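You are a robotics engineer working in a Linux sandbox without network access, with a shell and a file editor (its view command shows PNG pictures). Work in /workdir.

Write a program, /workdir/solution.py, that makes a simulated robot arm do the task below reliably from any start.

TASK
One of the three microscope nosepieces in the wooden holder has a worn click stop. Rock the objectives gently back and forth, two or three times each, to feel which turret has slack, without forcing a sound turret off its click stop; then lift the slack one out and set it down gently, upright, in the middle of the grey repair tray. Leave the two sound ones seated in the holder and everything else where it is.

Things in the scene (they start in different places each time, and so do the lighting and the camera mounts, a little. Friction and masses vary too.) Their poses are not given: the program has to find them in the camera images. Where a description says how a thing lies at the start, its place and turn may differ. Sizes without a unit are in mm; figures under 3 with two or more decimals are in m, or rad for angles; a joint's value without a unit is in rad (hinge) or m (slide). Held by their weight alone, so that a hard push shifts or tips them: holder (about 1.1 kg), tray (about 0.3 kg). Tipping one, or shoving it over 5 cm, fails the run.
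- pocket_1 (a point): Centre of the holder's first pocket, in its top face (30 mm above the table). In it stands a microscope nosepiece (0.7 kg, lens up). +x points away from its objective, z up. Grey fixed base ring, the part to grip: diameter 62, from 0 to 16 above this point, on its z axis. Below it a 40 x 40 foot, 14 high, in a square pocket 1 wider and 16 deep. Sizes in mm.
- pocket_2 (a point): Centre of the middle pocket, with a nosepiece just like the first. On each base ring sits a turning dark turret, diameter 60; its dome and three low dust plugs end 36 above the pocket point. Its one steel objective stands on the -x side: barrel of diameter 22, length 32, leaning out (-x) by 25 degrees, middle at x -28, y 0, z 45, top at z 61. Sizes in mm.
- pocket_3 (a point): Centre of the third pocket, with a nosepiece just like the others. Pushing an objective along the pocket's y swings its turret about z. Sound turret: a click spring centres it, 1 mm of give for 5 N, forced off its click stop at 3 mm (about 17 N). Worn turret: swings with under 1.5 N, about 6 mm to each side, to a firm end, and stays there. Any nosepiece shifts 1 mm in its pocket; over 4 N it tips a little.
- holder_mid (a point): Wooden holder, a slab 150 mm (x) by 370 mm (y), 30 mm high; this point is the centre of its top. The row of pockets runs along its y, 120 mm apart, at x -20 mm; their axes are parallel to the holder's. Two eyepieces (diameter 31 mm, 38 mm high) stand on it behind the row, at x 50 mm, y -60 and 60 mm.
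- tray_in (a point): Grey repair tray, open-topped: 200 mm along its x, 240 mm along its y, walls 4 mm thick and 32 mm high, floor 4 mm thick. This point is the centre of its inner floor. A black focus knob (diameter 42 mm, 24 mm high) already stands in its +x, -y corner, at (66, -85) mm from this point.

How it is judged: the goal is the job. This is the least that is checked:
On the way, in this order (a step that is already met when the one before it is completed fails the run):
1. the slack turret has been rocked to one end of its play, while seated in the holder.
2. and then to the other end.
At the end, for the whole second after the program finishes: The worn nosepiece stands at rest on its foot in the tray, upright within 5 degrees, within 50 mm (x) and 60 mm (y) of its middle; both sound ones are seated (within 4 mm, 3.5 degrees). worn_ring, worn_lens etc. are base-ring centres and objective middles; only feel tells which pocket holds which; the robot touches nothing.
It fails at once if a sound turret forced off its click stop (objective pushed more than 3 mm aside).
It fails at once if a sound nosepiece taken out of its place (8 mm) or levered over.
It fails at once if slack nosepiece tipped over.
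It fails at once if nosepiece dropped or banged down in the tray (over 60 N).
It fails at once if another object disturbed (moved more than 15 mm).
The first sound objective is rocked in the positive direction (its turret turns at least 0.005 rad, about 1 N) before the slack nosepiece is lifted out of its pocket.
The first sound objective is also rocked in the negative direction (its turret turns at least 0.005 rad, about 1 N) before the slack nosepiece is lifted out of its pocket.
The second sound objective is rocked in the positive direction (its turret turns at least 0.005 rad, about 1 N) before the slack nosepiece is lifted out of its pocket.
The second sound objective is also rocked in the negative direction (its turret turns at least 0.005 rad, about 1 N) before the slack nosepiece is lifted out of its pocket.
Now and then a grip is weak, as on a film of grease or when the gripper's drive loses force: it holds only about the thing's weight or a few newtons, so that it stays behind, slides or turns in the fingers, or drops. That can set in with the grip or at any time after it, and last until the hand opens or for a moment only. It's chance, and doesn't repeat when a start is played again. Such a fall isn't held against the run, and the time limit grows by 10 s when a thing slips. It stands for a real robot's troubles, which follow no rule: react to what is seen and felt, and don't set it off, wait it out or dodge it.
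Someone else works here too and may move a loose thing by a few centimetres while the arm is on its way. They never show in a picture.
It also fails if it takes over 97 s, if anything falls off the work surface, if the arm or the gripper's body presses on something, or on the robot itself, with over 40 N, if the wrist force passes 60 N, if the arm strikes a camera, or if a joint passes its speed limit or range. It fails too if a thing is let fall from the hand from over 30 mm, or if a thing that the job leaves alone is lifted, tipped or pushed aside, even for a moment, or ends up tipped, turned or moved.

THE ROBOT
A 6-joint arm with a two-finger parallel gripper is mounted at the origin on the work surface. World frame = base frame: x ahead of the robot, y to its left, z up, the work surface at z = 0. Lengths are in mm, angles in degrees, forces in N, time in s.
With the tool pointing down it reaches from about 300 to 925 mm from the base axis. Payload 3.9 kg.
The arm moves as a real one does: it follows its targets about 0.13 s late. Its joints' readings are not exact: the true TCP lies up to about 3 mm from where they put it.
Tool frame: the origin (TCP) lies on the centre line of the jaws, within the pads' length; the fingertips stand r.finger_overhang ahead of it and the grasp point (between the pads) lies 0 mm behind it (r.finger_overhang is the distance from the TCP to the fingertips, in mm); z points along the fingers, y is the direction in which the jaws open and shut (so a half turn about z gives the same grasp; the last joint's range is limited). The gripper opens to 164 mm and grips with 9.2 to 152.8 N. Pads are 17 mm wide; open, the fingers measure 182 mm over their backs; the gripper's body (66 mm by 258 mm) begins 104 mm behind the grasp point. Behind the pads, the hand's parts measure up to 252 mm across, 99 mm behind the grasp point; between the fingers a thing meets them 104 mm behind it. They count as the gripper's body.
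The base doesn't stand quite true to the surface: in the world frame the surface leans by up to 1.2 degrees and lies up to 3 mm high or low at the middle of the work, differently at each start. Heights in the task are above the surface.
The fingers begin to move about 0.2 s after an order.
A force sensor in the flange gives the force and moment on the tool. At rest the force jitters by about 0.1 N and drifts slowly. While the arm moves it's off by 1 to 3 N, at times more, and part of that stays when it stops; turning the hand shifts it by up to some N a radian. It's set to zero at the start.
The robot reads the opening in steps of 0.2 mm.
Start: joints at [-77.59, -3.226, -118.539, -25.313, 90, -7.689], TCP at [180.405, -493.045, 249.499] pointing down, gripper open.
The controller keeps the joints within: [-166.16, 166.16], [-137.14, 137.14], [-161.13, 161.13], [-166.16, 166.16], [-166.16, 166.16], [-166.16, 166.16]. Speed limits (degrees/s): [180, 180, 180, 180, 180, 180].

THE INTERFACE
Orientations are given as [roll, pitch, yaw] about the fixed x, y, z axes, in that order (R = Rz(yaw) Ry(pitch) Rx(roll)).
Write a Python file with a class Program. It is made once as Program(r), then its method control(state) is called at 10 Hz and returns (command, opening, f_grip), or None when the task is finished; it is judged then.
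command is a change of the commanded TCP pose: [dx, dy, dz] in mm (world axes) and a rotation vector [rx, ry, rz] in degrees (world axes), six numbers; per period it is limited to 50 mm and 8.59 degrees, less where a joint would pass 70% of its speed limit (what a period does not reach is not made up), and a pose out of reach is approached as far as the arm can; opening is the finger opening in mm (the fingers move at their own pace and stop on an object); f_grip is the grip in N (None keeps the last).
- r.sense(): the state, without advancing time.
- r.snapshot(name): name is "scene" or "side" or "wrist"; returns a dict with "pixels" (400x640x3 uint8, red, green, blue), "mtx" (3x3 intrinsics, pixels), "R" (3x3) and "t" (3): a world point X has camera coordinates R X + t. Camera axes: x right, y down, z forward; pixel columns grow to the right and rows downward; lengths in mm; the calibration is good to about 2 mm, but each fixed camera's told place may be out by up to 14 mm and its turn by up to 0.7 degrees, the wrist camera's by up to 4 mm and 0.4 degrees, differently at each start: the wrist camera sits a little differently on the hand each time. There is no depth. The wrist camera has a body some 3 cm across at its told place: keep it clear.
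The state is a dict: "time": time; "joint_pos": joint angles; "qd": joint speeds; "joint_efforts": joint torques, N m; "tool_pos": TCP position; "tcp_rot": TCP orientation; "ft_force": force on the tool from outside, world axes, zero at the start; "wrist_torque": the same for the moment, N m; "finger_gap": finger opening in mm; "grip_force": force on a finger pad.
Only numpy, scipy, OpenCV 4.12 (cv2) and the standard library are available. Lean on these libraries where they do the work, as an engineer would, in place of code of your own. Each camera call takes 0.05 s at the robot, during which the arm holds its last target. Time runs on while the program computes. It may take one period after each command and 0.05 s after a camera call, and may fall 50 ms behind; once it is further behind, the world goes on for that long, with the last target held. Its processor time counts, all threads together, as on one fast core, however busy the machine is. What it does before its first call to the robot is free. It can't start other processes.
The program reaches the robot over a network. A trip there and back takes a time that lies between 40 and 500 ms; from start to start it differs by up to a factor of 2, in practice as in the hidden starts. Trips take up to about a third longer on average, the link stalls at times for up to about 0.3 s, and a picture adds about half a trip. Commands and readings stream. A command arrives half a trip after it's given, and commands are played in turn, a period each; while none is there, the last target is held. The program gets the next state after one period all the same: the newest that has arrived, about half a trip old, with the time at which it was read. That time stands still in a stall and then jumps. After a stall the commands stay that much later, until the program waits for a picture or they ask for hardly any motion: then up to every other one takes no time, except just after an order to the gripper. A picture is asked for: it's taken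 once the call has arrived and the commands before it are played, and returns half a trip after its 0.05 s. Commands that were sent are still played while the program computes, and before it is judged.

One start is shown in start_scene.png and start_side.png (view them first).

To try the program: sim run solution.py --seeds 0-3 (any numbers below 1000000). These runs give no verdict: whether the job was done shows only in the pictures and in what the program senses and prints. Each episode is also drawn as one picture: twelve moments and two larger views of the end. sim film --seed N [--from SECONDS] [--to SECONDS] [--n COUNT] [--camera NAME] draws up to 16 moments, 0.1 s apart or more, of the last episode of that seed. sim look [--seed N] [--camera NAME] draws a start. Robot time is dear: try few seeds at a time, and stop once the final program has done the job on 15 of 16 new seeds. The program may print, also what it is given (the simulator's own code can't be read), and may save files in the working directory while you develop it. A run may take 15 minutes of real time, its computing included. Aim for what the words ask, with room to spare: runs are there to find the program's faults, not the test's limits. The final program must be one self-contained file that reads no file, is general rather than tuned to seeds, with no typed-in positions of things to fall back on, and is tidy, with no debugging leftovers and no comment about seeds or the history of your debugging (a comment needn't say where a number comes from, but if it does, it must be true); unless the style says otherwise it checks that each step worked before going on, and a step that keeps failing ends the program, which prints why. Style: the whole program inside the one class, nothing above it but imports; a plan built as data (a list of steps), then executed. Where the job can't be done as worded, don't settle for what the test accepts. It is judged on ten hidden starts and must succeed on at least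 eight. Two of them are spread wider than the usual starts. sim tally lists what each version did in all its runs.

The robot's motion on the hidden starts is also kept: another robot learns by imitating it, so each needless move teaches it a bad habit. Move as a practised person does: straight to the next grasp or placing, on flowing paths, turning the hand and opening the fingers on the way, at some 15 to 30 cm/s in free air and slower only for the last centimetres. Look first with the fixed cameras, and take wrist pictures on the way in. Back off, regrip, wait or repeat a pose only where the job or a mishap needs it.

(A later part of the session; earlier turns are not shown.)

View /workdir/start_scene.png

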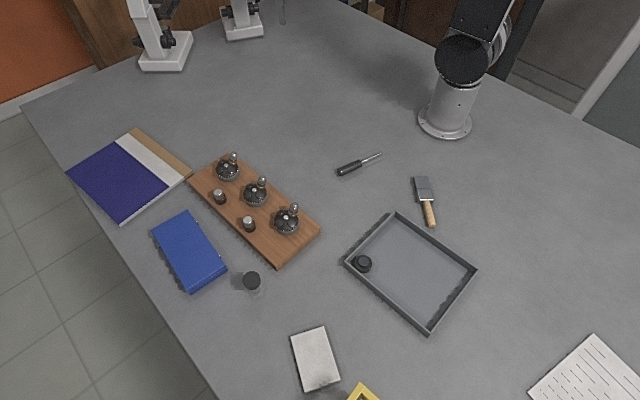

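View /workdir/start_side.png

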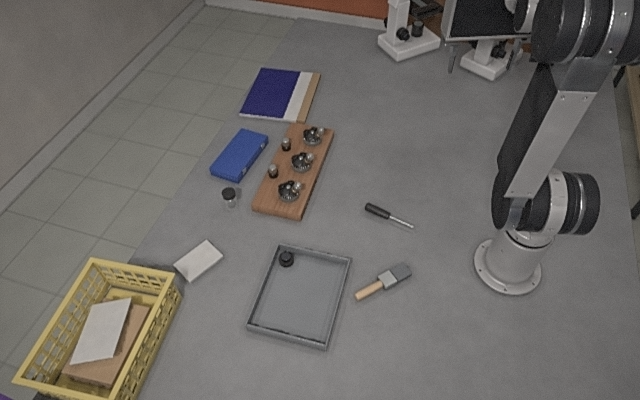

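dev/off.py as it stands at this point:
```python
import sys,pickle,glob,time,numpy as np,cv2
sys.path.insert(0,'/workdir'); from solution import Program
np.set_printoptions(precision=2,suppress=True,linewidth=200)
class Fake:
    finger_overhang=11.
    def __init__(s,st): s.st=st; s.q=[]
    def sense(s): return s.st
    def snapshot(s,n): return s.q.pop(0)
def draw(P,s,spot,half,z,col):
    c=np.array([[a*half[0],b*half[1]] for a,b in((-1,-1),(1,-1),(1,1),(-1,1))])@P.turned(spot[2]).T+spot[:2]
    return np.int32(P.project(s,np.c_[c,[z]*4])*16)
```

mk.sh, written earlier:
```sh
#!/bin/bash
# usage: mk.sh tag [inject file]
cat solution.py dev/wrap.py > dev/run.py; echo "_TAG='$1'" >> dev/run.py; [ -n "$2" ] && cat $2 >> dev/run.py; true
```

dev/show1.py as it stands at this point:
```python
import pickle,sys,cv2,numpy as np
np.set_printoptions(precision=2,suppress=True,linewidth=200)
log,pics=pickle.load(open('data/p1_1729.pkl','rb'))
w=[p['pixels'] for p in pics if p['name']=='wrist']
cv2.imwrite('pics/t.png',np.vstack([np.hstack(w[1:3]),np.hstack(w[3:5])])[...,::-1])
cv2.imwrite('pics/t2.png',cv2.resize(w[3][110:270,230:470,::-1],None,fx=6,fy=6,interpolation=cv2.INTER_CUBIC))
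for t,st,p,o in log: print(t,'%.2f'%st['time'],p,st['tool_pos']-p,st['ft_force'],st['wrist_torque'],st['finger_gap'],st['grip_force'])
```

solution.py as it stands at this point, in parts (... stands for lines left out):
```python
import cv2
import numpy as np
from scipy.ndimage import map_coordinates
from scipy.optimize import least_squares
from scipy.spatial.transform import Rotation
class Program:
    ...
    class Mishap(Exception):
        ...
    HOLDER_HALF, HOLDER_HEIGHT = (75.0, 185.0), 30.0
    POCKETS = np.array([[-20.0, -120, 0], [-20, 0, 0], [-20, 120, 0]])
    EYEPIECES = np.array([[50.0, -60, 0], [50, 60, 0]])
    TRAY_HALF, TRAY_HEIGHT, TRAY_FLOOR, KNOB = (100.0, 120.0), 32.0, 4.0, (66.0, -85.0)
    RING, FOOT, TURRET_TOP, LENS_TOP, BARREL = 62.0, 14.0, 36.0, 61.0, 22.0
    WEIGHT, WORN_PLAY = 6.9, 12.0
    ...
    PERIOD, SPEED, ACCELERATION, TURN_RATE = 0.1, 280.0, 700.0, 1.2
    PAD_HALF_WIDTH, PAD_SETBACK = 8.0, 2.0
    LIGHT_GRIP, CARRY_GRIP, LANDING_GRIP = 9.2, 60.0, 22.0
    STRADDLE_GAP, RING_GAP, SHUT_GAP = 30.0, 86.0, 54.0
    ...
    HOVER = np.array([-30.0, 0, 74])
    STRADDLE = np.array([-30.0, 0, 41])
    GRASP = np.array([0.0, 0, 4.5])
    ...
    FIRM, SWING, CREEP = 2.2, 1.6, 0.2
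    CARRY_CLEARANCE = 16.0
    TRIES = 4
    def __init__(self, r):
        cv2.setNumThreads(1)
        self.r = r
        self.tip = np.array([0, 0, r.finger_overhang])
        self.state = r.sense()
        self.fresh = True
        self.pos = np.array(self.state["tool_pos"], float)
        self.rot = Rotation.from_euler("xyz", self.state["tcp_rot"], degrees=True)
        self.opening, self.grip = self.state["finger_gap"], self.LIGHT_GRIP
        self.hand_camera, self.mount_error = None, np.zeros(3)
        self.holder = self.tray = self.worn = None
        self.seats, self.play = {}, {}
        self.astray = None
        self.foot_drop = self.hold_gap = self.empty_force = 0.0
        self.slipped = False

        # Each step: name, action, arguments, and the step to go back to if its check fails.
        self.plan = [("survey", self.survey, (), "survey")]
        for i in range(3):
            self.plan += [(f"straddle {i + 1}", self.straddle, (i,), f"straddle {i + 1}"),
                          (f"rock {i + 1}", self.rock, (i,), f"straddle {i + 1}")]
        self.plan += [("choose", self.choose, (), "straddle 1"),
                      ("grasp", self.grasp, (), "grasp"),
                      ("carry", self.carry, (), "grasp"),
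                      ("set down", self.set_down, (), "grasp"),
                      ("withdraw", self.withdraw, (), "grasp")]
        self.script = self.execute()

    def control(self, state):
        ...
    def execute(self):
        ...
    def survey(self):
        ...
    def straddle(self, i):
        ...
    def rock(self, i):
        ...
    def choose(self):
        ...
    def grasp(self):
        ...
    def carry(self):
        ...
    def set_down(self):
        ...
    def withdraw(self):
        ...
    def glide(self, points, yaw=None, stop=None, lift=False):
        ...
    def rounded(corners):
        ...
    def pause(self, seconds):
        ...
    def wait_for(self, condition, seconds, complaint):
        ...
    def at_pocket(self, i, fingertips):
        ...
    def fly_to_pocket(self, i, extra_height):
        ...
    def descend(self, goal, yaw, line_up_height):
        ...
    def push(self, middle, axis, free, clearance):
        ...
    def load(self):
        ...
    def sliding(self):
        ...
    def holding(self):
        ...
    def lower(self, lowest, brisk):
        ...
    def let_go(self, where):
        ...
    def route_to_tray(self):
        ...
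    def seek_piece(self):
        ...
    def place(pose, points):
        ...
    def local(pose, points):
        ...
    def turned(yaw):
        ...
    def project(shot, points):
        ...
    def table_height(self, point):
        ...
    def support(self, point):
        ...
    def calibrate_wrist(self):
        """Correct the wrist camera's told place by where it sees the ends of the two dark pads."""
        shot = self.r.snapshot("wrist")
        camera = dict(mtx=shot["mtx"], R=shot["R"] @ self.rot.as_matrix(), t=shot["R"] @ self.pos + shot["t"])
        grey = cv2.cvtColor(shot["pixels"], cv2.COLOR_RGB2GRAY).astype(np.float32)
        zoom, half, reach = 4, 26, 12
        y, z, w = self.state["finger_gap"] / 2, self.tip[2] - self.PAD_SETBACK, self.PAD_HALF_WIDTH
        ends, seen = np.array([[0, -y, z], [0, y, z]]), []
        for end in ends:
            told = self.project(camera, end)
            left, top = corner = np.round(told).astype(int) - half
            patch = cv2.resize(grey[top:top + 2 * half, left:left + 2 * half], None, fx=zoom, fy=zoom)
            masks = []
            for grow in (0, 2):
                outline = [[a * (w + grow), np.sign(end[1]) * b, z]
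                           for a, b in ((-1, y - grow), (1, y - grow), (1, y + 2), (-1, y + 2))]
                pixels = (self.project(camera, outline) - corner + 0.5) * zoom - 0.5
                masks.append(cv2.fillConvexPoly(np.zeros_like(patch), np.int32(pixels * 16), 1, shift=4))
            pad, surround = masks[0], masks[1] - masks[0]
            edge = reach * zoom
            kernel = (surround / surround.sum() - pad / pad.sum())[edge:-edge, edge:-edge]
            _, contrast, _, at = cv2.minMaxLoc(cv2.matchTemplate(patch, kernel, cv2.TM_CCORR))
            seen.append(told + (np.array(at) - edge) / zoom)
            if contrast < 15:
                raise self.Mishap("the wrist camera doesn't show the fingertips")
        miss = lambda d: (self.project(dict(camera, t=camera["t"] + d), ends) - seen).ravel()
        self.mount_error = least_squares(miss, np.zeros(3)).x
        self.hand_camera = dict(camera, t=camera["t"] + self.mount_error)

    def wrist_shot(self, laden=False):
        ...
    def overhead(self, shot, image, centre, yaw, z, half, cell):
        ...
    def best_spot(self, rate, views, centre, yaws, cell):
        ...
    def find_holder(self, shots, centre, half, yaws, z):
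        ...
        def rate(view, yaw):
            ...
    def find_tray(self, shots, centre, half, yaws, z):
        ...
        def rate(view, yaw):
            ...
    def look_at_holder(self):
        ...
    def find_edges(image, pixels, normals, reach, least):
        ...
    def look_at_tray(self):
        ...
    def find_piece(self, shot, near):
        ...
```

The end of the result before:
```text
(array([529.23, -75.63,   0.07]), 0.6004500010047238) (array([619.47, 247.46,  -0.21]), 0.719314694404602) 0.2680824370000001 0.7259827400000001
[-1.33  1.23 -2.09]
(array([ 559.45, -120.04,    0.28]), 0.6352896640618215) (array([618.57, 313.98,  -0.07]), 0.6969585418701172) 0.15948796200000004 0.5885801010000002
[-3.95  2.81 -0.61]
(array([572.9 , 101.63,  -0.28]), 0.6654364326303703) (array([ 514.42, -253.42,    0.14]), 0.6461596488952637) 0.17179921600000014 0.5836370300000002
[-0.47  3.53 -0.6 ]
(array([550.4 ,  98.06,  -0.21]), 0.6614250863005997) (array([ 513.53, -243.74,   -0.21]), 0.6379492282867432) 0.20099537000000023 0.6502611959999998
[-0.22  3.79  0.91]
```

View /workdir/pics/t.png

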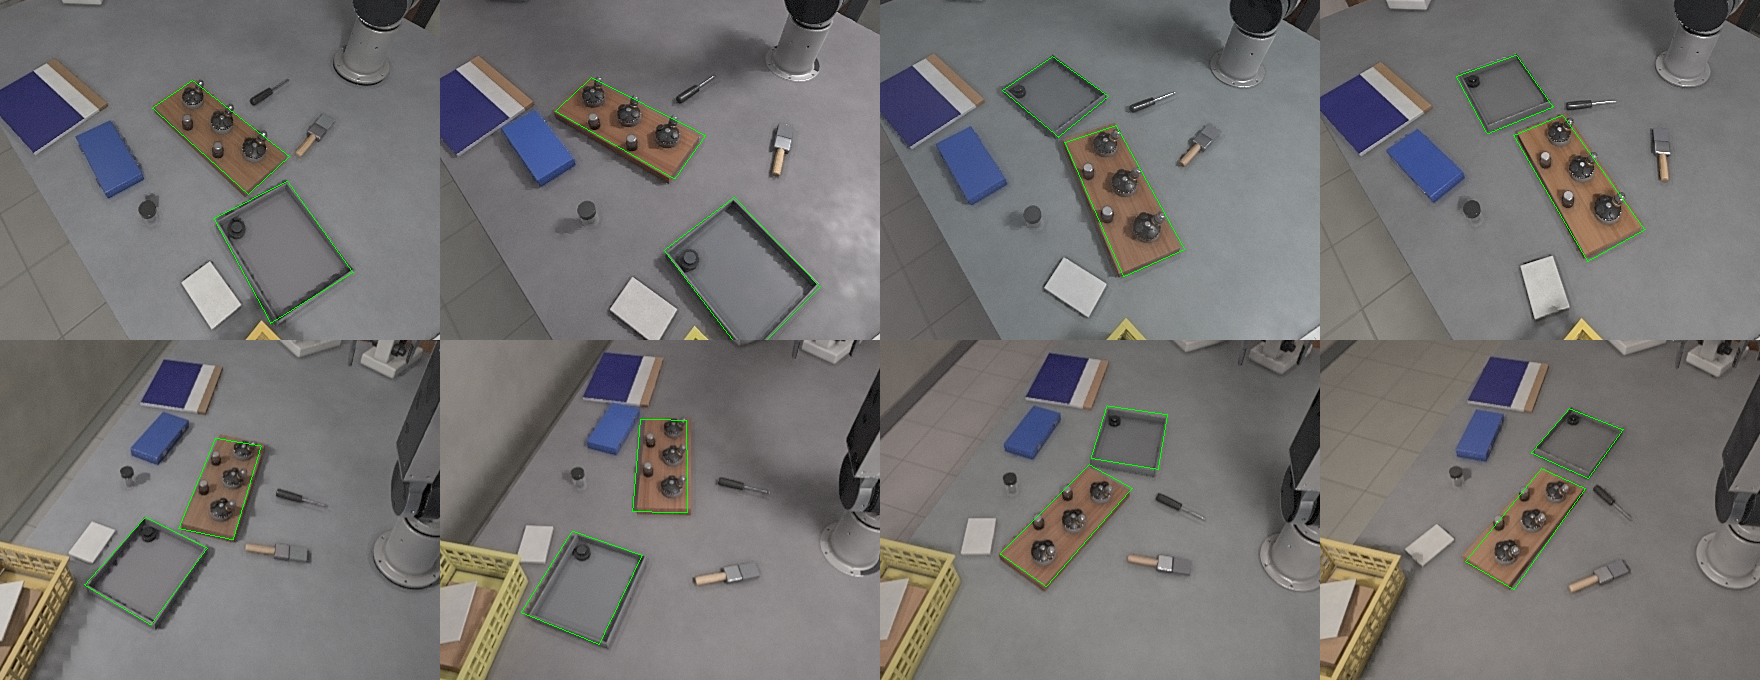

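```bash
cd /workdir; cat > dev/t5.py <<'E'
from off import *
for f in ('data/p2_3342.pkl','data/p2_3344.pkl'):
    log,pics=pickle.load(open(f,'rb')); r=Fake(pics[2]['st']); P=Program(r); r.q=pics[:3]; list(P.survey()); P.opening=32; P.state=pics[3]['st']
    for k,i in enumerate((3,6,9)):
        r.q=[pics[i]]; t=time.process_time(); P.look_at_holder(); print(P.holder[:3],np.degrees(P.holder[3:]),P.place(P.holder,P.POCKETS[k]),time.process_time()-t)
E
python3 dev/t5.py && dev/mk.sh a && sim run dev/run.py --seeds 2-3
```

```text
[588.22  97.01  36.92] [  1.23   0.12 -16.83] [534.34 -12.03  34.39] 0.07989496500000026
[587.61  97.13  35.5 ] [  1.41   0.19 -16.85] [568.46 102.93  35.56] 0.07409902300000004
[587.06  97.78  34.  ] [  1.28   0.37 -16.83] [602.67 218.39  36.8 ] 0.08646896899999978
[ 559.31 -134.75   31.81] [ 0.18  0.82 15.23] [ 571.54 -255.79   31.71] 0.08694946700000017
[ 559.1  -134.86   30.94] [ 0.44  0.82 15.23] [ 539.8  -140.11   31.22] 0.07475447399999968
[ 558.57 -134.49   30.34] [ 0.5   1.02 15.2 ] [507.83 -23.93  31.74] 0.08510686799999956
seed 2: ran (40.56 s, 0.43 s of it while the program computed)
  peaks (forces smoothed over 0.04 s; joint_speed as a share of its limit): {'wrist_N': 10.32, 'joint_speed': 0.21}
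  printed:
    Pocket 1: 13.1 mm of play.
    Pocket 2: 1.8 mm of play.
    Pocket 3: 2.1 mm of play.
    Done: the nosepiece from pocket 1 stands in the tray.
    /workdir/data/r_a_5444.pkl
seed 3: ran (37.96 s, 0.29 s of it while the program computed)
  peaks (forces smoothed over 0.04 s; joint_speed as a share of its limit): {'wrist_N': 9.3, 'joint_speed': 0.18}
  printed:
    Pocket 1: 2.1 mm of play.
    Pocket 2: 1.8 mm of play.
    Pocket 3: 12.8 mm of play.
    Done: the nosepiece from pocket 3 stands in the tray.
    /workdir/data/r_a_5445.pkl
seed 2 drawn, picture: /workdir/pics/film_10_2.png
seed 3 drawn, picture: /workdir/pics/film_10_3.png
2 run
```

```bash
cd /workdir; cat > dev/plot.py <<'E'
from off import *
def plot(f):
    log,pics,info=pickle.load(open(f,'rb'))
    t=np.array([l['st']['time'] for l in log]); P=np.array([l['st']['tool_pos'] for l in log]); C=np.array([l['pos'] for l in log])
    L=Program.local(info['holder'],P); v=np.r_[0,np.linalg.norm(np.diff(C,axis=0),axis=1)*10]
    ser=[('speed cmd',v,0,320),('z local',L[:,2],-20,130),('y local mod',(L[:,1]+60)%120-60,-15,15),('2*pad',[2*l['st']['grip_force'] for l in log],0,8),('Fz',[l['st']['ft_force'][2] for l in log],-12,20),('gap',[l['st']['finger_gap'] for l in log],20,100)]
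    W,H=1800,150; im=np.full((H*len(ser),W,3),255,np.uint8)
    for k,(n,y,a,b) in enumerate(ser):
        y=np.clip(y,a,b); cv2.line(im,(0,H*k),(W,H*k),(0,0,0))
        for s in range(0,int(t[-1]),2): x=int(s/t[-1]*W); cv2.line(im,(x,H*k),(x,H*k+H),(230,230,230)); cv2.putText(im,str(s),(x,H*k+H-2),0,.35,(90,90,90))
        cv2.polylines(im,[np.int32(np.c_[t/t[-1]*W,H*k+H-(y-a)/(b-a)*H])],False,(200,0,0),1,cv2.LINE_AA); cv2.putText(im,'%s [%g,%g]'%(n,a,b),(5,H*k+14),0,.5,(0,0,200))
    cv2.imwrite('pics/t.png',im)
    w=[p['pixels'][:270] for p in pics if p['name']=='wrist'][1:]
    while len(w)%3: w.append(w[0]*0)
    cv2.imwrite('pics/t2.png',np.vstack([np.hstack(w[i:i+3]) for i in range(0,len(w),3)])[...,::-1])
    print({k:v for k,v in info.items() if k!='hand_camera'})
    for l in log:
        if l['step'] in sys.argv[2:]: s=l['st']; print(l['step'],'%.2f'%s['time'],l['pos'],s['tool_pos'],s['ft_force'],s['wrist_torque'],'%.1f %.1f'%(s['finger_gap'],s['grip_force']))
plot(sys.argv[1])
E
python3 dev/plot.py data/r_a_5444.pkl grasp carry "set down" withdraw | tail -95
```

View /workdir/pics/t.png

View /workdir/pics/t2.png

View /workdir/pics/film_10_2.png

```text
{'holder': array([545.96,  76.42,  32.95,   0.01,  -0.  ,  -0.25]), 'tray': array([ 582.53, -301.6 ,   -0.17]), 'seats': {0: np.float64(31.255813727441975), 1: np.float64(32.34920969422024), 2: np.float64(33.79690354687694)}, 'play': {0: np.float64(13.097373379103198), 1: np.float64(1.81002155763366), 2: np.float64(2.0920524707242834)}, 'worn': 0, 'mount_error': array([-0.22,  3.79,  0.91]), 'foot_drop': np.float64(29.5), 'empty_force': np.float64(0.0667537860215974)}
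grasp 31.37 [525.83 209.06  89.06] [526.16 210.04  86.17] [-2.11 -0.29  1.68] [-0.46  0.61 -0.02] 29.9 1.1
grasp 31.47 [525.69 208.5   98.69] [526.22 210.23  86.17] [-2.36 -0.59  1.97] [-0.59  0.74 -0.05] 29.9 1.4
grasp 31.57 [525.55 207.94 108.21] [526.21 210.2   86.16] [-2.57 -0.28  1.69] [-0.48  0.68 -0.05] 29.9 1.2
grasp 31.67 [524.67 204.53 112.87] [525.91 209.85  87.1 ] [ 0.73  1.1  -0.47] [-0.01 -0.06 -0.  ] 29.9 0.1
grasp 31.77 [521.83 193.55 115.98] [525.03 209.17  91.85] [-0.09  1.35 -1.97] [ 0.01  0.02 -0.01] 32.3 0.0
grasp 31.87 [517.31 176.   117.57] [525.4  208.53 100.88] [ 0.03  2.11 -0.38] [ 0.05 -0.01 -0.01] 44.9 0.0
grasp 31.97 [511.2  152.33 117.84] [525.42 206.83 108.94] [-0.41  3.22 -0.2 ] [ 0.14 -0.04 -0.01] 59.7 0.0
grasp 32.07 [504.53 126.44 117.4 ] [524.84 200.95 114.54] [0.82 3.62 0.3 ] [ 0.2  -0.08 -0.  ] 74.4 0.0
grasp 32.17 [497.85 100.56 116.94] [521.54 188.43 117.26] [0.11 4.43 0.16] [ 0.19 -0.03 -0.01] 84.4 0.0
grasp 32.26 [491.18  74.67 116.48] [516.49 171.15 117.89] [ 0.65  2.77 -0.45] [ 0.13 -0.01 -0.01] 85.7 0.0
grasp 32.35 [484.5   48.79 116.02] [511.19 150.05 118.21] [0.6  3.57 0.82] [ 0.06 -0.02 -0.01] 85.9 0.0
grasp 32.47 [477.88  23.1  115.57] [503.66 120.67 117.9 ] [-0.31  2.12 -0.06] [ 0.02 -0.   -0.01] 85.9 0.0
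grasp 32.57 [472.29   1.41 115.18] [497.07  94.81 117.46] [ 0.35  2.1  -0.29] [ 0.01  0.   -0.  ] 85.9 0.0
grasp 32.66 [468.32 -13.96 114.91] [490.98  71.09 117.09] [ 0.61  1.27 -0.28] [ 0.   -0.   -0.01] 85.9 0.0
grasp 32.77 [466.27 -21.94 114.77] [483.72  43.19 116.56] [ 0.24  1.34 -0.02] [-0.05  0.01 -0.01] 85.9 0.0
grasp 32.87 [465.03 -26.74 114.68] [477.4   19.09 116.1 ] [-0.89  0.61 -0.21] [-0.13  0.02 -0.02] 85.9 0.0
grasp 32.97 [468.22 -27.56 114.08] [472.16  -0.69 115.74] [-0.87  0.82 -0.28] [-0.17  0.02 -0.01] 85.9 0.0
grasp 33.32 [477.6  -29.93 112.3 ] [465.23 -26.56 115.2 ] [-0.19  2.02 -0.18] [-0.03  0.01 -0.02] 85.9 0.0
grasp 33.40 [490.14 -33.12 108.85] [465.32 -26.96 115.04] [-0.93  2.05  0.11] [ 0.03  0.08 -0.01] 85.9 0.0
grasp 33.52 [495.94 -34.59 102.65] [469.57 -28.07 113.98] [-1.49  1.99  0.36] [ 0.04  0.1  -0.02] 85.9 0.0
grasp 33.61 [496.6  -34.76  92.61] [478.   -30.25 112.48] [-0.7   1.81  0.65] [ 0.02  0.06 -0.01] 85.9 0.0
grasp 33.72 [496.6  -34.76  76.28] [488.92 -33.05 108.58] [0.01 1.31 0.63] [-0.02 -0.1  -0.02] 85.9 0.0
grasp 33.82 [496.6  -34.76  59.95] [494.61 -34.52 101.93] [-0.51  1.76 -0.04] [-0.01 -0.01 -0.02] 85.9 0.0
grasp 33.92 [496.6  -34.76  50.19] [497.88 -35.31  91.93] [-0.05  0.91  1.05] [-0.01 -0.08 -0.01] 85.9 0.0
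grasp 34.02 [496.6  -34.76  46.76] [498.36 -35.45  76.95] [-0.11  1.5   0.39] [-0.   -0.02 -0.02] 85.9 0.0
grasp 34.12 [496.6  -34.76  46.76] [497.97 -35.39  62.41] [-0.19  1.75 -0.06] [ 0.01  0.01 -0.01] 85.9 0.0
grasp 34.22 [496.6  -34.76  46.76] [497.66 -35.3   52.93] [ 0.39  2.12 -0.77] [ 0.01 -0.01  0.  ] 85.9 0.0
grasp 34.32 [496.6  -34.76  46.76] [497.4  -35.24  48.84] [ 0.5   1.79 -0.14] [ 0.01  0.   -0.01] 85.9 0.0
grasp 34.42 [496.6  -34.76  46.76] [497.3  -35.22  47.91] [-0.29  2.18  0.07] [ 0. -0.  0.] 85.9 0.0
grasp 34.47 [496.6  -34.76  46.76] [497.24 -35.22  47.76] [0.45 1.87 0.16] [ 0.   -0.   -0.01] 85.9 0.0
grasp 34.61 [496.6  -34.76  46.76] [497.04 -35.16  47.58] [-0.07  1.8  -0.08] [ 0.01  0.01 -0.  ] 75.7 0.0
grasp 34.71 [496.6  -34.76  46.76] [496.89 -35.08  47.44] [ 1.79 11.35  0.43] [ 0.82 -0.05 -0.02] 61.4 19.5
carry 34.82 [496.6  -34.76  49.58] [496.89 -35.15  47.44] [-0.52  2.05  1.85] [0.15 0.14 0.01] 60.8 60.0
carry 34.92 [496.6  -34.76  54.04] [496.88 -35.12  47.44] [-0.6   2.23  2.42] [0.17 0.17 0.  ] 60.8 60.0
carry 35.01 [496.6  -34.76  59.49] [496.79 -35.12  47.45] [ 1.73  1.65 -3.13] [ 0.03 -0.43 -0.01] 60.8 60.0
carry 35.11 [496.6  -34.76  66.13] [495.35 -34.91  48.26] [ 2.97  1.26 -9.06] [-0.14 -0.84  0.04] 60.8 60.0
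carry 35.22 [496.73 -36.37  71.69] [495.01 -34.88  52.32] [ 1.36  1.08 -7.65] [-0.02 -0.25  0.01] 60.8 60.0
carry 35.32 [497.42 -44.79  75.11] [495.31 -34.97  57.89] [ 0.31  1.85 -8.02] [ 0.03 -0.03 -0.01] 60.8 60.0
carry 35.41 [498.33 -56.08  76.87] [495.92 -35.21  63.98] [-0.53  2.3  -7.18] [ 0.09 -0.06 -0.02] 60.8 60.0
carry 35.52 [499.46 -69.98  77.82] [496.56 -37.49  70.35] [-0.39  3.4  -6.95] [ 0.26 -0.03 -0.02] 60.8 60.0
carry 35.61 [500.83 -86.97  78.16] [497.25 -43.56  74.11] [-0.12  3.04 -6.62] [ 0.2  -0.03 -0.01] 60.8 60.0
carry 35.72 [ 502.51 -107.67   78.02] [498.25 -54.81  76.65] [-0.03  2.76 -7.56] [ 0.16 -0.03 -0.01] 60.8 60.0
carry 35.81 [ 504.55 -132.92   77.79] [499.32 -66.98  78.07] [ 0.2   2.68 -6.58] [ 0.17 -0.   -0.01] 60.8 60.0
carry 35.92 [ 506.8  -160.63   77.53] [501.06 -84.75  79.04] [ 0.11  3.53 -7.25] [ 0.18 -0.02 -0.  ] 60.8 60.0
carry 36.02 [ 509.04 -188.32   77.27] [ 502.68 -104.78   79.07] [-0.08  3.43 -6.77] [ 0.21 -0.02 -0.02] 60.8 60.0
carry 36.12 [ 511.   -212.49   77.05] [ 504.67 -128.68   78.87] [-0.39  3.94 -7.44] [ 0.16 -0.02 -0.01] 60.8 60.0
carry 36.21 [ 512.39 -229.67   76.89] [ 506.71 -152.99   78.67] [ 0.61  2.99 -7.45] [ 0.06 -0.04 -0.01] 60.8 60.0
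carry 36.32 [ 513.15 -239.07   76.8 ] [ 509.02 -182.27   78.41] [-0.22  2.41 -6.73] [-0.08 -0.06 -0.01] 60.8 60.0
carry 36.42 [ 513.53 -243.74   76.76] [ 510.83 -206.61   78.23] [ 0.04  0.22 -7.72] [-0.23 -0.06 -0.01] 60.8 60.0
set down 36.52 [ 516.17 -245.96   76.45] [ 512.09 -225.04   78.  ] [ 0.3  -0.16 -7.53] [-0.29 -0.05 -0.01] 60.8 60.0
set down 36.80 [ 523.71 -252.28   75.57] [ 513.39 -243.58   77.34] [ 0.26  1.78 -7.48] [-0.06 -0.04 -0.01] 60.8 60.0
set down 36.90 [ 536.31 -262.85   74.11] [ 514.25 -244.42   77.12] [-0.64  2.53 -7.54] [0.08 0.02 0.  ] 60.8 60.0
set down 37.00 [ 553.65 -277.39   72.09] [ 517.78 -247.36   76.64] [-1.06  3.49 -7.2 ] [ 0.16  0.11 -0.01] 60.8 60.0
set down 37.10 [ 568.93 -290.2    69.19] [ 525.85 -254.07   75.83] [-0.72  2.69 -6.88] [ 0.15  0.1  -0.01] 60.8 60.0
set down 37.19 [ 578.77 -298.46   64.92] [ 537.31 -263.66   74.51] [-1.17  2.06 -7.2 ] [ 0.16  0.12 -0.  ] 60.8 60.0
set down 37.30 [ 582.46 -301.55   59.63] [ 554.17 -277.86   72.4 ] [ 0.01  1.02 -6.82] [ 0.01 -0.07 -0.01] 60.8 60.0
set down 37.40 [ 582.53 -301.6    50.8 ] [ 568.19 -289.66   69.46] [ 0.44  1.89 -6.65] [-0.12 -0.19 -0.02] 60.8 60.0
set down 37.50 [ 582.53 -301.6    40.92] [ 577.36 -297.47   65.16] [ 1.4   0.69 -6.74] [-0.11 -0.29 -0.02] 61.4 21.9
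set down 37.59 [ 582.53 -301.6    37.53] [ 581.01 -300.64   59.53] [-3.49  1.64  5.41] [0.2  0.83 0.  ] 61.4 22.0
set down 37.59 [ 582.53 -301.6    38.53] [ 581.01 -300.64   59.53] [-3.49  1.64  5.41] [0.2  0.83 0.  ] 61.4 22.0
set down 37.80 [ 582.53 -301.6    38.53] [ 582.74 -302.05   43.94] [-0.88  2.15 -6.85] [ 0.11  0.16 -0.01] 61.4 22.0
set down 37.89 [ 582.53 -301.6    38.53] [ 582.41 -301.84   41.52] [-0.36  1.79 -6.91] [ 0.07 -0.01 -0.01] 61.4 22.0
set down 38.00 [ 582.53 -301.6    38.53] [ 582.82 -302.14   39.96] [-0.28  1.67 -6.44] [-0.01 -0.04 -0.02] 61.4 22.0
set down 38.10 [ 582.53 -301.6    38.53] [ 582.67 -302.02   38.97] [ 0.26  1.6  -6.45] [ 0.05 -0.06 -0.01] 61.4 22.0
set down 38.20 [ 582.53 -301.6    38.53] [ 582.97 -302.24   39.26] [ 0.2   1.73 -0.77] [ 0.02 -0.01 -0.02] 65.5 0.0
withdraw 38.30 [ 582.53 -301.6    42.23] [ 583.08 -302.31   39.36] [-0.06  1.66 -0.39] [ 0.01  0.01 -0.01] 78.8 0.0
withdraw 38.40 [ 582.53 -301.6    52.73] [ 583.06 -302.28   39.32] [0.34 1.59 0.03] [ 0.   -0.01 -0.01] 85.1 0.0
withdraw 38.50 [ 582.53 -301.6    70.28] [ 583.1  -302.3    39.38] [-0.05  1.54 -0.06] [ 0.01 -0.01 -0.01] 85.9 0.0
withdraw 38.60 [ 582.53 -301.6    87.82] [ 583.05 -302.29   39.34] [ 0.05  1.98 -0.72] [ 0.01 -0.01 -0.  ] 85.9 0.0
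withdraw 38.70 [ 582.53 -301.6    98.33] [ 582.69 -302.03   40.89] [-0.03  1.58 -1.2 ] [-0.01 -0.03 -0.  ] 85.9 0.0
withdraw 38.80 [ 582.53 -301.6   102.03] [ 581.85 -301.5    46.86] [-0.14  2.58 -2.98] [ 0.02  0.01 -0.02] 85.9 0.0
withdraw 38.90 [ 582.53 -301.6   102.03] [ 582.18 -301.7    60.21] [-0.57  2.07 -1.15] [ 0.   -0.01 -0.01] 85.9 0.0
```

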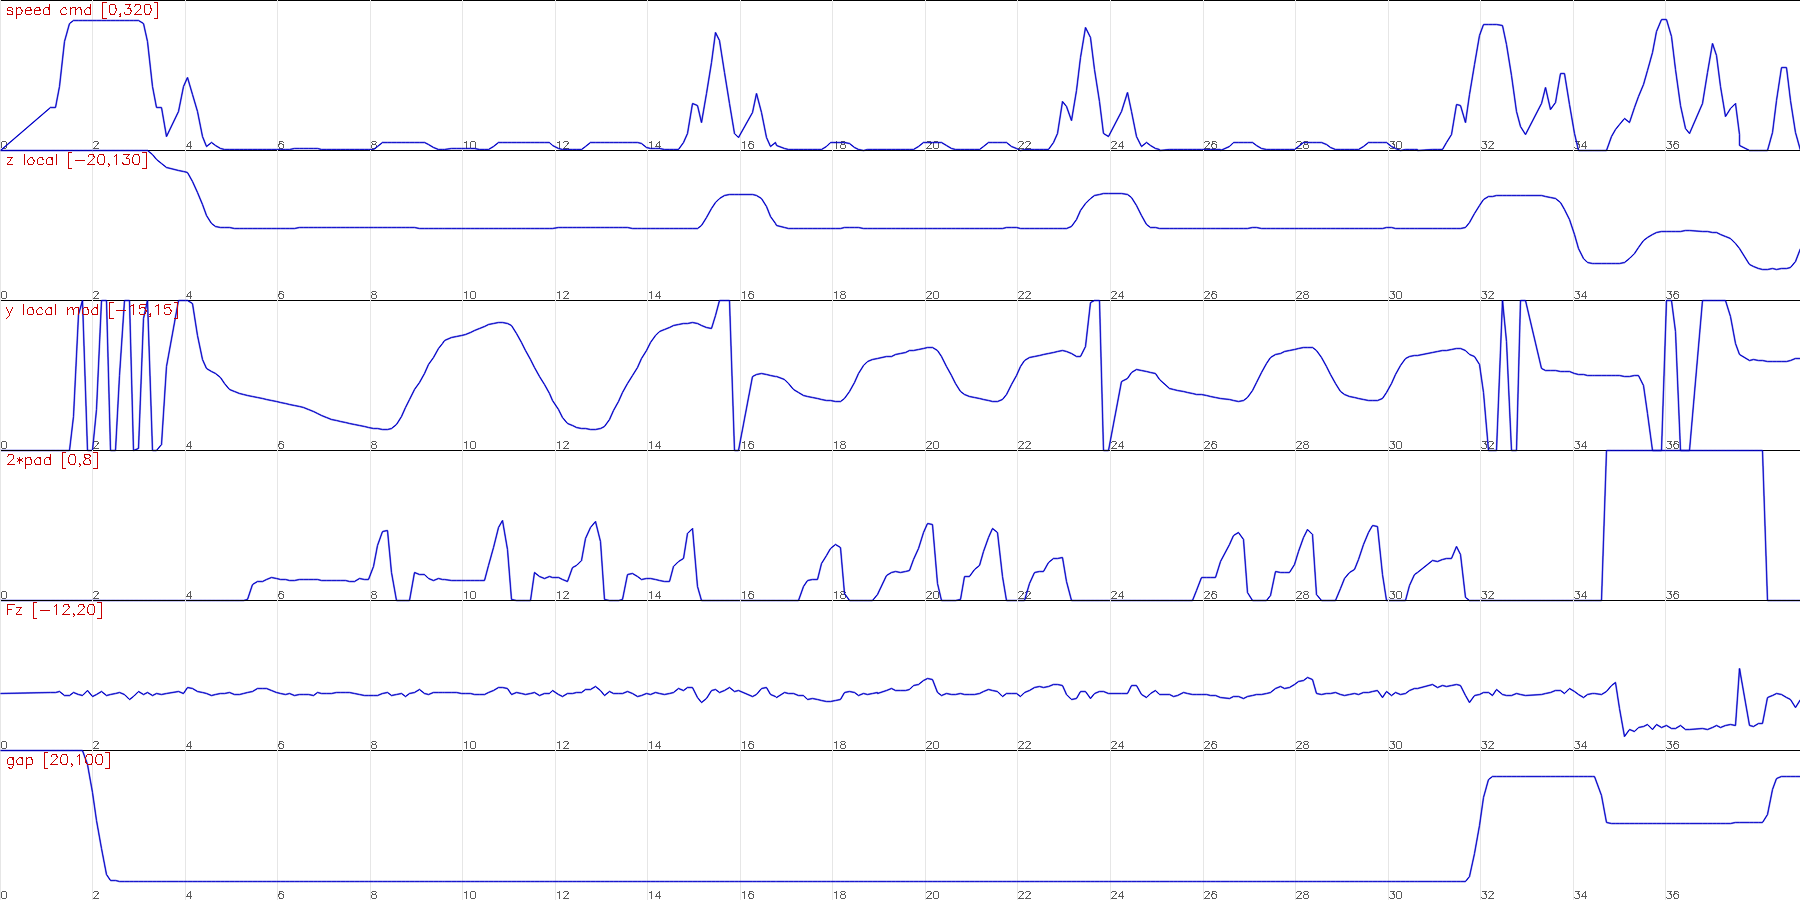

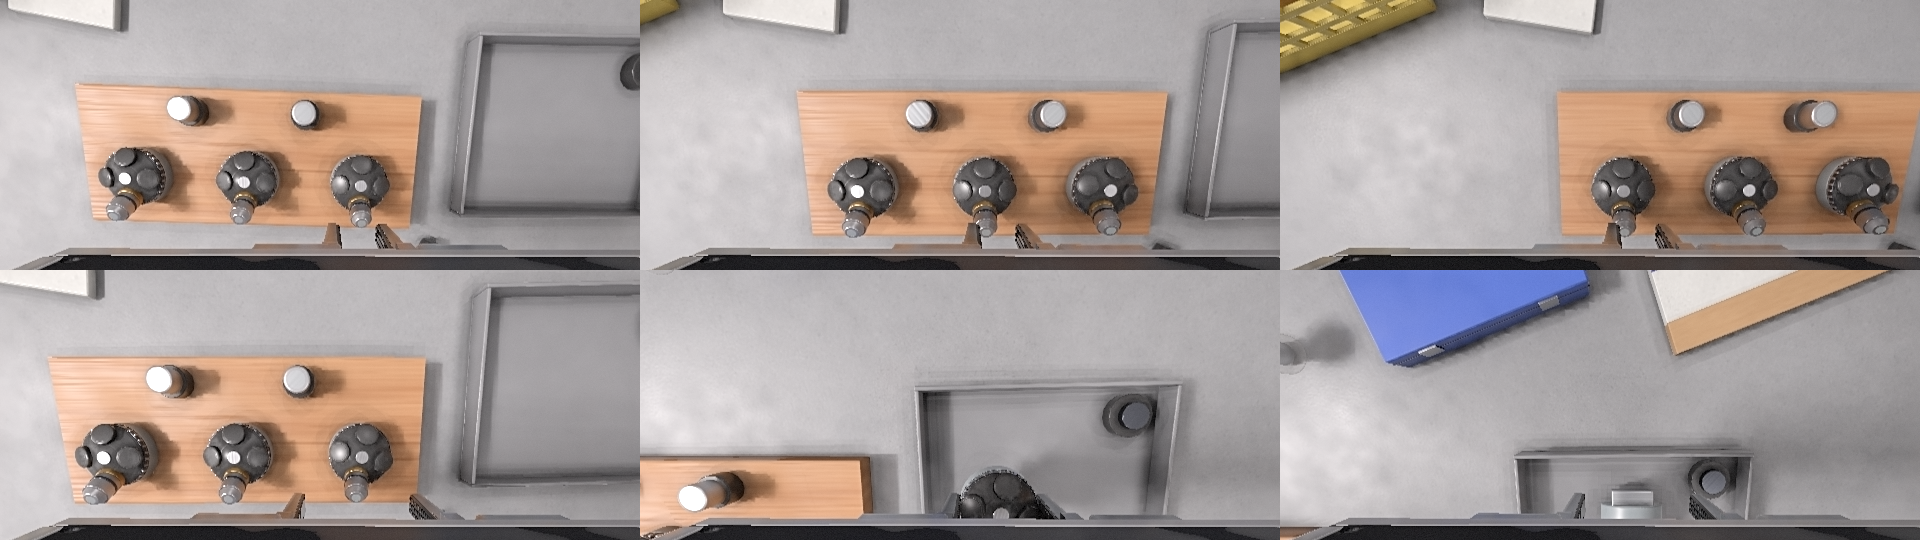

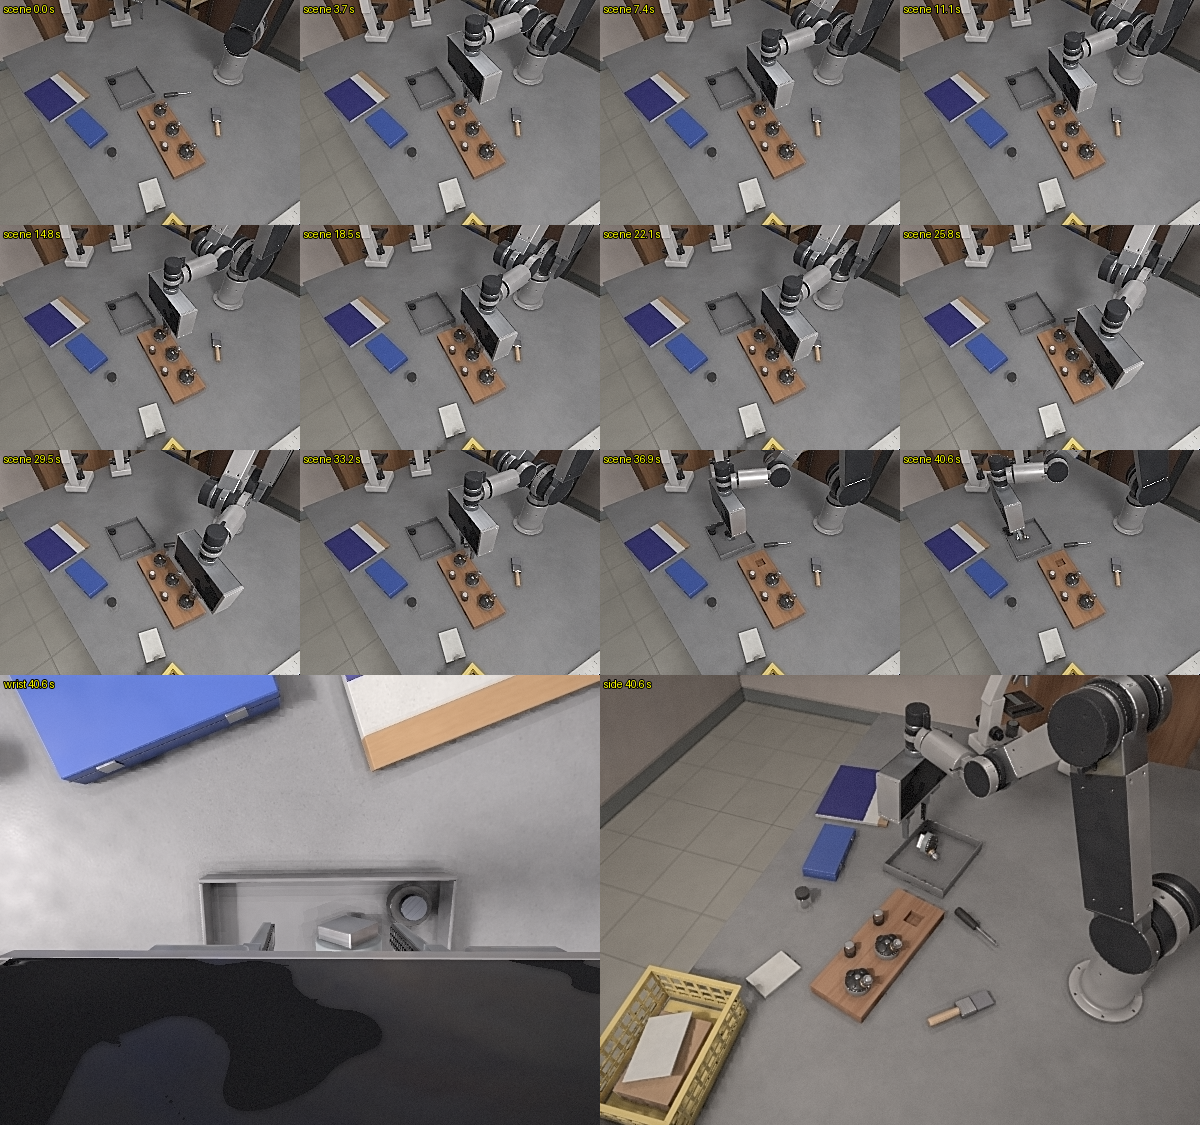

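```bash
cd /workdir; python3 dev/plot.py data/r_a_5445.pkl grasp carry "set down" withdraw | tail -75
```

View /workdir/pics/t2.png

```text
{'holder': array([523.13, -85.79,  27.22,   0.01,  -0.02,   0.04]), 'tray': array([607.65, 249.55,  -0.17]), 'seats': {0: np.float64(27.898034699063434), 1: np.float64(27.867072199061827), 2: np.float64(28.30644814756834)}, 'play': {0: np.float64(2.1009478862585516), 1: np.float64(1.7765260159725775), 2: np.float64(12.771912953936672)}, 'worn': 2, 'mount_error': array([-1.33,  1.23, -2.09]), 'foot_drop': np.float64(29.5), 'empty_force': np.float64(0.18266868983457196)}
grasp 29.67 [469.33  39.48  79.72] [466.76  41.17  79.94] [-3.71 -2.67  1.8 ] [-0.72  0.62 -0.05] 29.9 1.3
grasp 29.77 [476.78  37.84  79.72] [466.74  41.16  79.92] [-2.94 -1.3   1.22] [-0.41  0.4  -0.03] 29.9 0.8
grasp 29.87 [487.9   35.4   79.72] [467.28  40.9   79.91] [-2.24  0.17 -0.16] [ 0.03  0.07 -0.01] 29.9 0.0
grasp 29.98 [495.35  33.77  79.72] [470.53  39.93  79.91] [-3.08  0.33 -0.2 ] [ 0.05  0.11 -0.01] 30.6 0.0
grasp 30.07 [497.89  33.21  79.72] [476.92  38.36  79.92] [-3.4   0.05 -0.29] [ 0.05  0.11 -0.01] 40.4 0.0
grasp 30.18 [497.89  33.21  76.79] [486.98  36.02  79.98] [-1.68  0.1   0.03] [ 0.01 -0.02 -0.01] 55.8 0.0
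grasp 30.26 [497.89  33.21  68.19] [493.05  34.52  80.01] [-1.57 -0.14 -0.26] [-0.   -0.07  0.  ] 68.1 0.0
grasp 30.37 [497.89  33.21  55.34] [496.71  33.57  79.28] [-1.36 -0.12 -0.13] [ 0.   -0.06  0.  ] 82.7 0.0
grasp 30.48 [497.89  33.21  46.75] [498.35  33.21  75.94] [-1.49 -0.52  0.59] [ 0.02 -0.04 -0.01] 85.7 0.0
grasp 30.57 [497.89  33.21  43.81] [499.15  33.11  68.18] [-1.63 -0.4   0.91] [ 0.03  0.01 -0.  ] 85.9 0.0
grasp 30.67 [497.89  33.21  43.81] [498.85  33.09  58.14] [-1.59 -0.32 -0.02] [0.02 0.02 0.  ] 85.9 0.0
grasp 30.77 [497.89  33.21  43.81] [498.42  33.08  49.01] [-1.69 -0.04 -0.66] [ 0.03  0.03 -0.  ] 85.9 0.0
grasp 30.87 [497.89  33.21  43.81] [498.2   33.1   45.42] [-1.83  0.14 -0.79] [ 0.02  0.03 -0.01] 85.9 0.0
grasp 30.97 [497.89  33.21  43.81] [498.21  33.05  44.43] [-1.79  0.21  0.22] [ 0.03  0.02 -0.  ] 85.9 0.0
grasp 31.07 [497.89  33.21  43.81] [498.18  33.01  44.27] [-1.96  0.04  0.18] [0.02 0.02 0.  ] 85.7 0.0
grasp 31.18 [497.89  33.21  43.81] [498.16  33.02  44.25] [-1.91  0.16  0.14] [ 0.03  0.01 -0.01] 74.6 0.0
carry 31.27 [497.89  33.21  46.48] [498.07  32.88  44.18] [-1.48 -0.23  0.27] [ 0.16 -0.06  0.01] 61.0 60.3
carry 31.37 [497.89  33.21  50.74] [498.08  32.9   44.15] [-3.08  0.33  1.36] [0.12 0.27 0.02] 61.0 60.0
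carry 31.47 [497.89  33.21  55.9 ] [498.05  32.94  44.13] [-1.16  0.2  -0.77] [ 0.12 -0.14  0.02] 61.0 60.0
carry 31.57 [497.89  33.21  62.14] [496.87  32.9   44.65] [ 2.24 -1.7  -8.91] [-0.42 -1.15  0.1 ] 61.0 60.0
carry 31.67 [498.31  33.94  67.94] [496.31  32.92  47.78] [ 0.4  -1.32 -8.91] [-0.41 -0.65  0.07] 61.0 60.0
carry 31.77 [501.83  40.16  71.78] [496.44  32.9   52.63] [-1.62 -2.04 -8.65] [-0.35 -0.05  0.02] 61.0 60.0
carry 31.88 [506.93  49.15  73.93] [497.04  32.91  59.31] [-1.65  0.34 -8.45] [ 0.03 -0.04  0.01] 61.0 60.0
carry 31.98 [513.21  60.21  75.3 ] [498.06  33.51  65.37] [-2.26 -1.13 -7.51] [-0.16  0.06 -0.  ] 61.0 60.0
carry 32.07 [520.84  73.66  76.13] [500.53  37.29  69.71] [-2.49 -1.17 -7.5 ] [-0.13  0.06  0.01] 61.0 60.0
carry 32.17 [530.12  90.01  76.49] [505.36  45.57  73.16] [-3.11 -0.87 -7.21] [-0.07  0.06 -0.  ] 61.0 60.0
carry 32.27 [541.33 109.77  76.76] [510.93  55.01  75.31] [-2.19 -0.9  -7.12] [-0.07  0.02 -0.01] 61.0 60.0
carry 32.38 [554.35 132.7   77.07] [518.51  68.71  76.29] [-3.16 -1.52 -7.19] [-0.09  0.03 -0.01] 61.0 60.0
carry 32.48 [567.57 156.01  77.38] [527.2   84.05  76.69] [-2.83 -1.87 -7.41] [-0.11  0.06 -0.01] 61.0 60.0
carry 32.58 [580.8  179.32  77.69] [537.7  102.44  76.99] [-1.58 -1.78 -7.95] [-0.11  0.05  0.01] 61.0 60.0
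carry 32.67 [593.93 202.46  78.  ] [549.87 123.82  77.28] [-1.27 -0.96 -7.26] [-0.03 -0.01 -0.  ] 61.0 60.0
carry 32.77 [605.04 222.03  78.27] [561.73 144.73  77.53] [-2.07 -0.17 -7.47] [ 0.02 -0.02 -0.01] 61.0 60.0
carry 32.87 [612.91 235.91  78.45] [574.89 168.02  77.87] [-2.78 -0.39 -8.25] [ 0.05 -0.04 -0.  ] 61.0 60.0
carry 32.97 [616.98 243.08  78.55] [587.84 191.11  78.12] [-1.68 -0.17 -7.94] [ 0.16 -0.11 -0.  ] 61.0 60.0
carry 33.08 [619.47 247.46  78.61] [600.33 213.68  78.42] [-1.41  1.64 -7.59] [ 0.28 -0.17  0.01] 61.0 60.0
set down 33.17 [617.07 247.89  76.98] [609.09 229.68  78.57] [-1.3   1.58 -7.92] [ 0.35 -0.19 -0.01] 61.0 60.0
set down 33.48 [611.1  248.94  72.56] [618.91 247.05  78.69] [-1.69  0.18 -7.68] [ 0.1  -0.07 -0.01] 61.0 60.0
set down 33.58 [607.82 249.52  63.99] [618.85 247.38  78.49] [-1.4  -0.58 -7.52] [ 0.02 -0.09 -0.01] 61.0 60.0
set down 33.68 [607.65 249.55  50.93] [616.36 248.05  76.67] [-0.94  0.41 -7.2 ] [ 0.03 -0.13  0.  ] 61.0 60.0
set down 33.77 [607.65 249.55  42.33] [612.43 248.78  72.36] [-1.43 -0.38 -6.24] [ 0.04  0.01 -0.  ] 61.4 21.8
set down 33.88 [607.65 249.55  39.39] [609.17 249.37  62.74] [-2.82  0.79 -5.92] [ 0.08  0.03 -0.01] 61.4 22.0
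set down 33.98 [607.65 249.55  39.04] [607.73 249.37  50.56] [-2.48  0.04 -8.12] [ 0.06 -0.   -0.  ] 61.4 22.0
set down 34.08 [607.65 249.55  38.69] [607.25 249.22  42.88] [-1.16 -0.07 -8.65] [ 0.05 -0.02  0.02] 61.4 22.0
set down 34.17 [607.65 249.55  38.34] [607.41 249.29  40.11] [-1.85  0.19 -7.73] [ 0.05 -0.05  0.  ] 61.4 22.0
set down 34.27 [607.65 249.55  37.99] [607.73 249.39  39.42] [-1.56  0.32 -7.33] [ 0.06 -0.05 -0.  ] 61.4 22.0
set down 34.38 [607.65 249.55  37.64] [607.86 249.37  39.1 ] [-1.89  0.36 -6.95] [ 0.05 -0.05 -0.  ] 61.4 22.0
set down 34.48 [607.65 249.55  37.29] [607.79 249.38  38.68] [-1.69  0.74 -7.37] [ 0.05 -0.04  0.01] 61.4 22.0
set down 34.58 [607.65 249.55  36.94] [607.75 249.39  38.28] [-1.72  0.15 -7.29] [ 0.06 -0.04 -0.01] 61.4 22.0
set down 34.68 [607.65 249.55  36.59] [607.65 249.43  37.82] [-1.85  0.28 -7.28] [ 0.04 -0.03 -0.  ] 61.4 22.0
set down 34.77 [607.65 249.55  36.24] [607.7  249.46  37.56] [-1.34  0.15 -7.51] [ 0.05 -0.04 -0.  ] 61.4 22.0
set down 34.88 [607.65 249.55  35.89] [607.63 249.38  37.08] [-1.7   0.24 -7.38] [ 0.05 -0.04  0.  ] 61.4 22.0
set down 34.98 [607.65 249.55  35.54] [607.65 249.41  36.74] [-1.17  0.06 -7.32] [ 0.04 -0.05 -0.01] 61.4 22.0
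set down 35.08 [607.65 249.55  35.19] [607.64 249.43  36.38] [-1.94  0.11 -7.51] [ 0.06 -0.05 -0.01] 61.4 22.0
set down 35.18 [607.65 249.55  34.84] [607.71 249.41  36.07] [-1.36 -0.14 -6.53] [-0.01 -0.05  0.  ] 61.4 22.0
set down 35.27 [607.65 249.55  34.49] [607.93 249.44  36.02] [-2.72 -0.38 -3.63] [-0.03  0.25  0.02] 61.4 22.0
set down 35.38 [607.65 249.55  35.47] [608.17 249.49  35.97] [-3.48 -0.69  0.14] [-0.03  0.49  0.01] 61.4 22.0
set down 35.48 [607.65 249.55  35.47] [608.41 249.58  35.9 ] [-4.77 -1.01  5.07] [-0.1   0.79  0.03] 61.4 22.0
set down 35.58 [607.65 249.55  35.47] [608.45 249.57  35.92] [-5.01 -0.91  5.11] [-0.09  0.79  0.02] 61.4 22.0
set down 35.68 [607.65 249.55  35.47] [608.4  249.57  35.84] [-1.74 -0.36 -0.12] [-0.04  0.02 -0.01] 63.1 0.0
withdraw 35.78 [607.65 249.55  38.33] [608.04 249.48  35.57] [-2.19 -0.01  0.16] [ 0.03  0.03 -0.02] 75.3 0.0
withdraw 35.88 [607.65 249.55  46.73] [607.89 249.42  35.44] [-1.62  0.26  0.11] [ 0.02  0.02 -0.01] 84.4 0.0
withdraw 35.97 [607.65 249.55  60.65] [607.54 249.33  35.78] [-2.07 -0.08 -0.86] [0.02 0.03 0.  ] 85.7 0.0
withdraw 36.08 [607.65 249.55  78.7 ] [606.53 249.08  39.1 ] [-2.25  0.27 -1.87] [ 0.03  0.08 -0.01] 85.9 0.0
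withdraw 36.18 [607.65 249.55  92.63] [606.58 249.07  48.91] [-1.81  1.02 -1.71] [0.04 0.02 0.  ] 85.9 0.0
withdraw 36.28 [607.65 249.55 101.03] [607.01 249.21  63.36] [-1.97  0.34 -0.86] [ 0.03  0.04 -0.  ] 85.9 0.0
withdraw 36.38 [607.65 249.55 103.89] [607.53 249.34  79.53] [-1.61  0.49 -0.52] [0.04 0.03 0.  ] 85.9 0.0
withdraw 36.48 [607.65 249.55 103.89] [607.71 249.34  92.48] [-2.01 -0.64  0.69] [0.02 0.03 0.  ] 85.9 0.0
```

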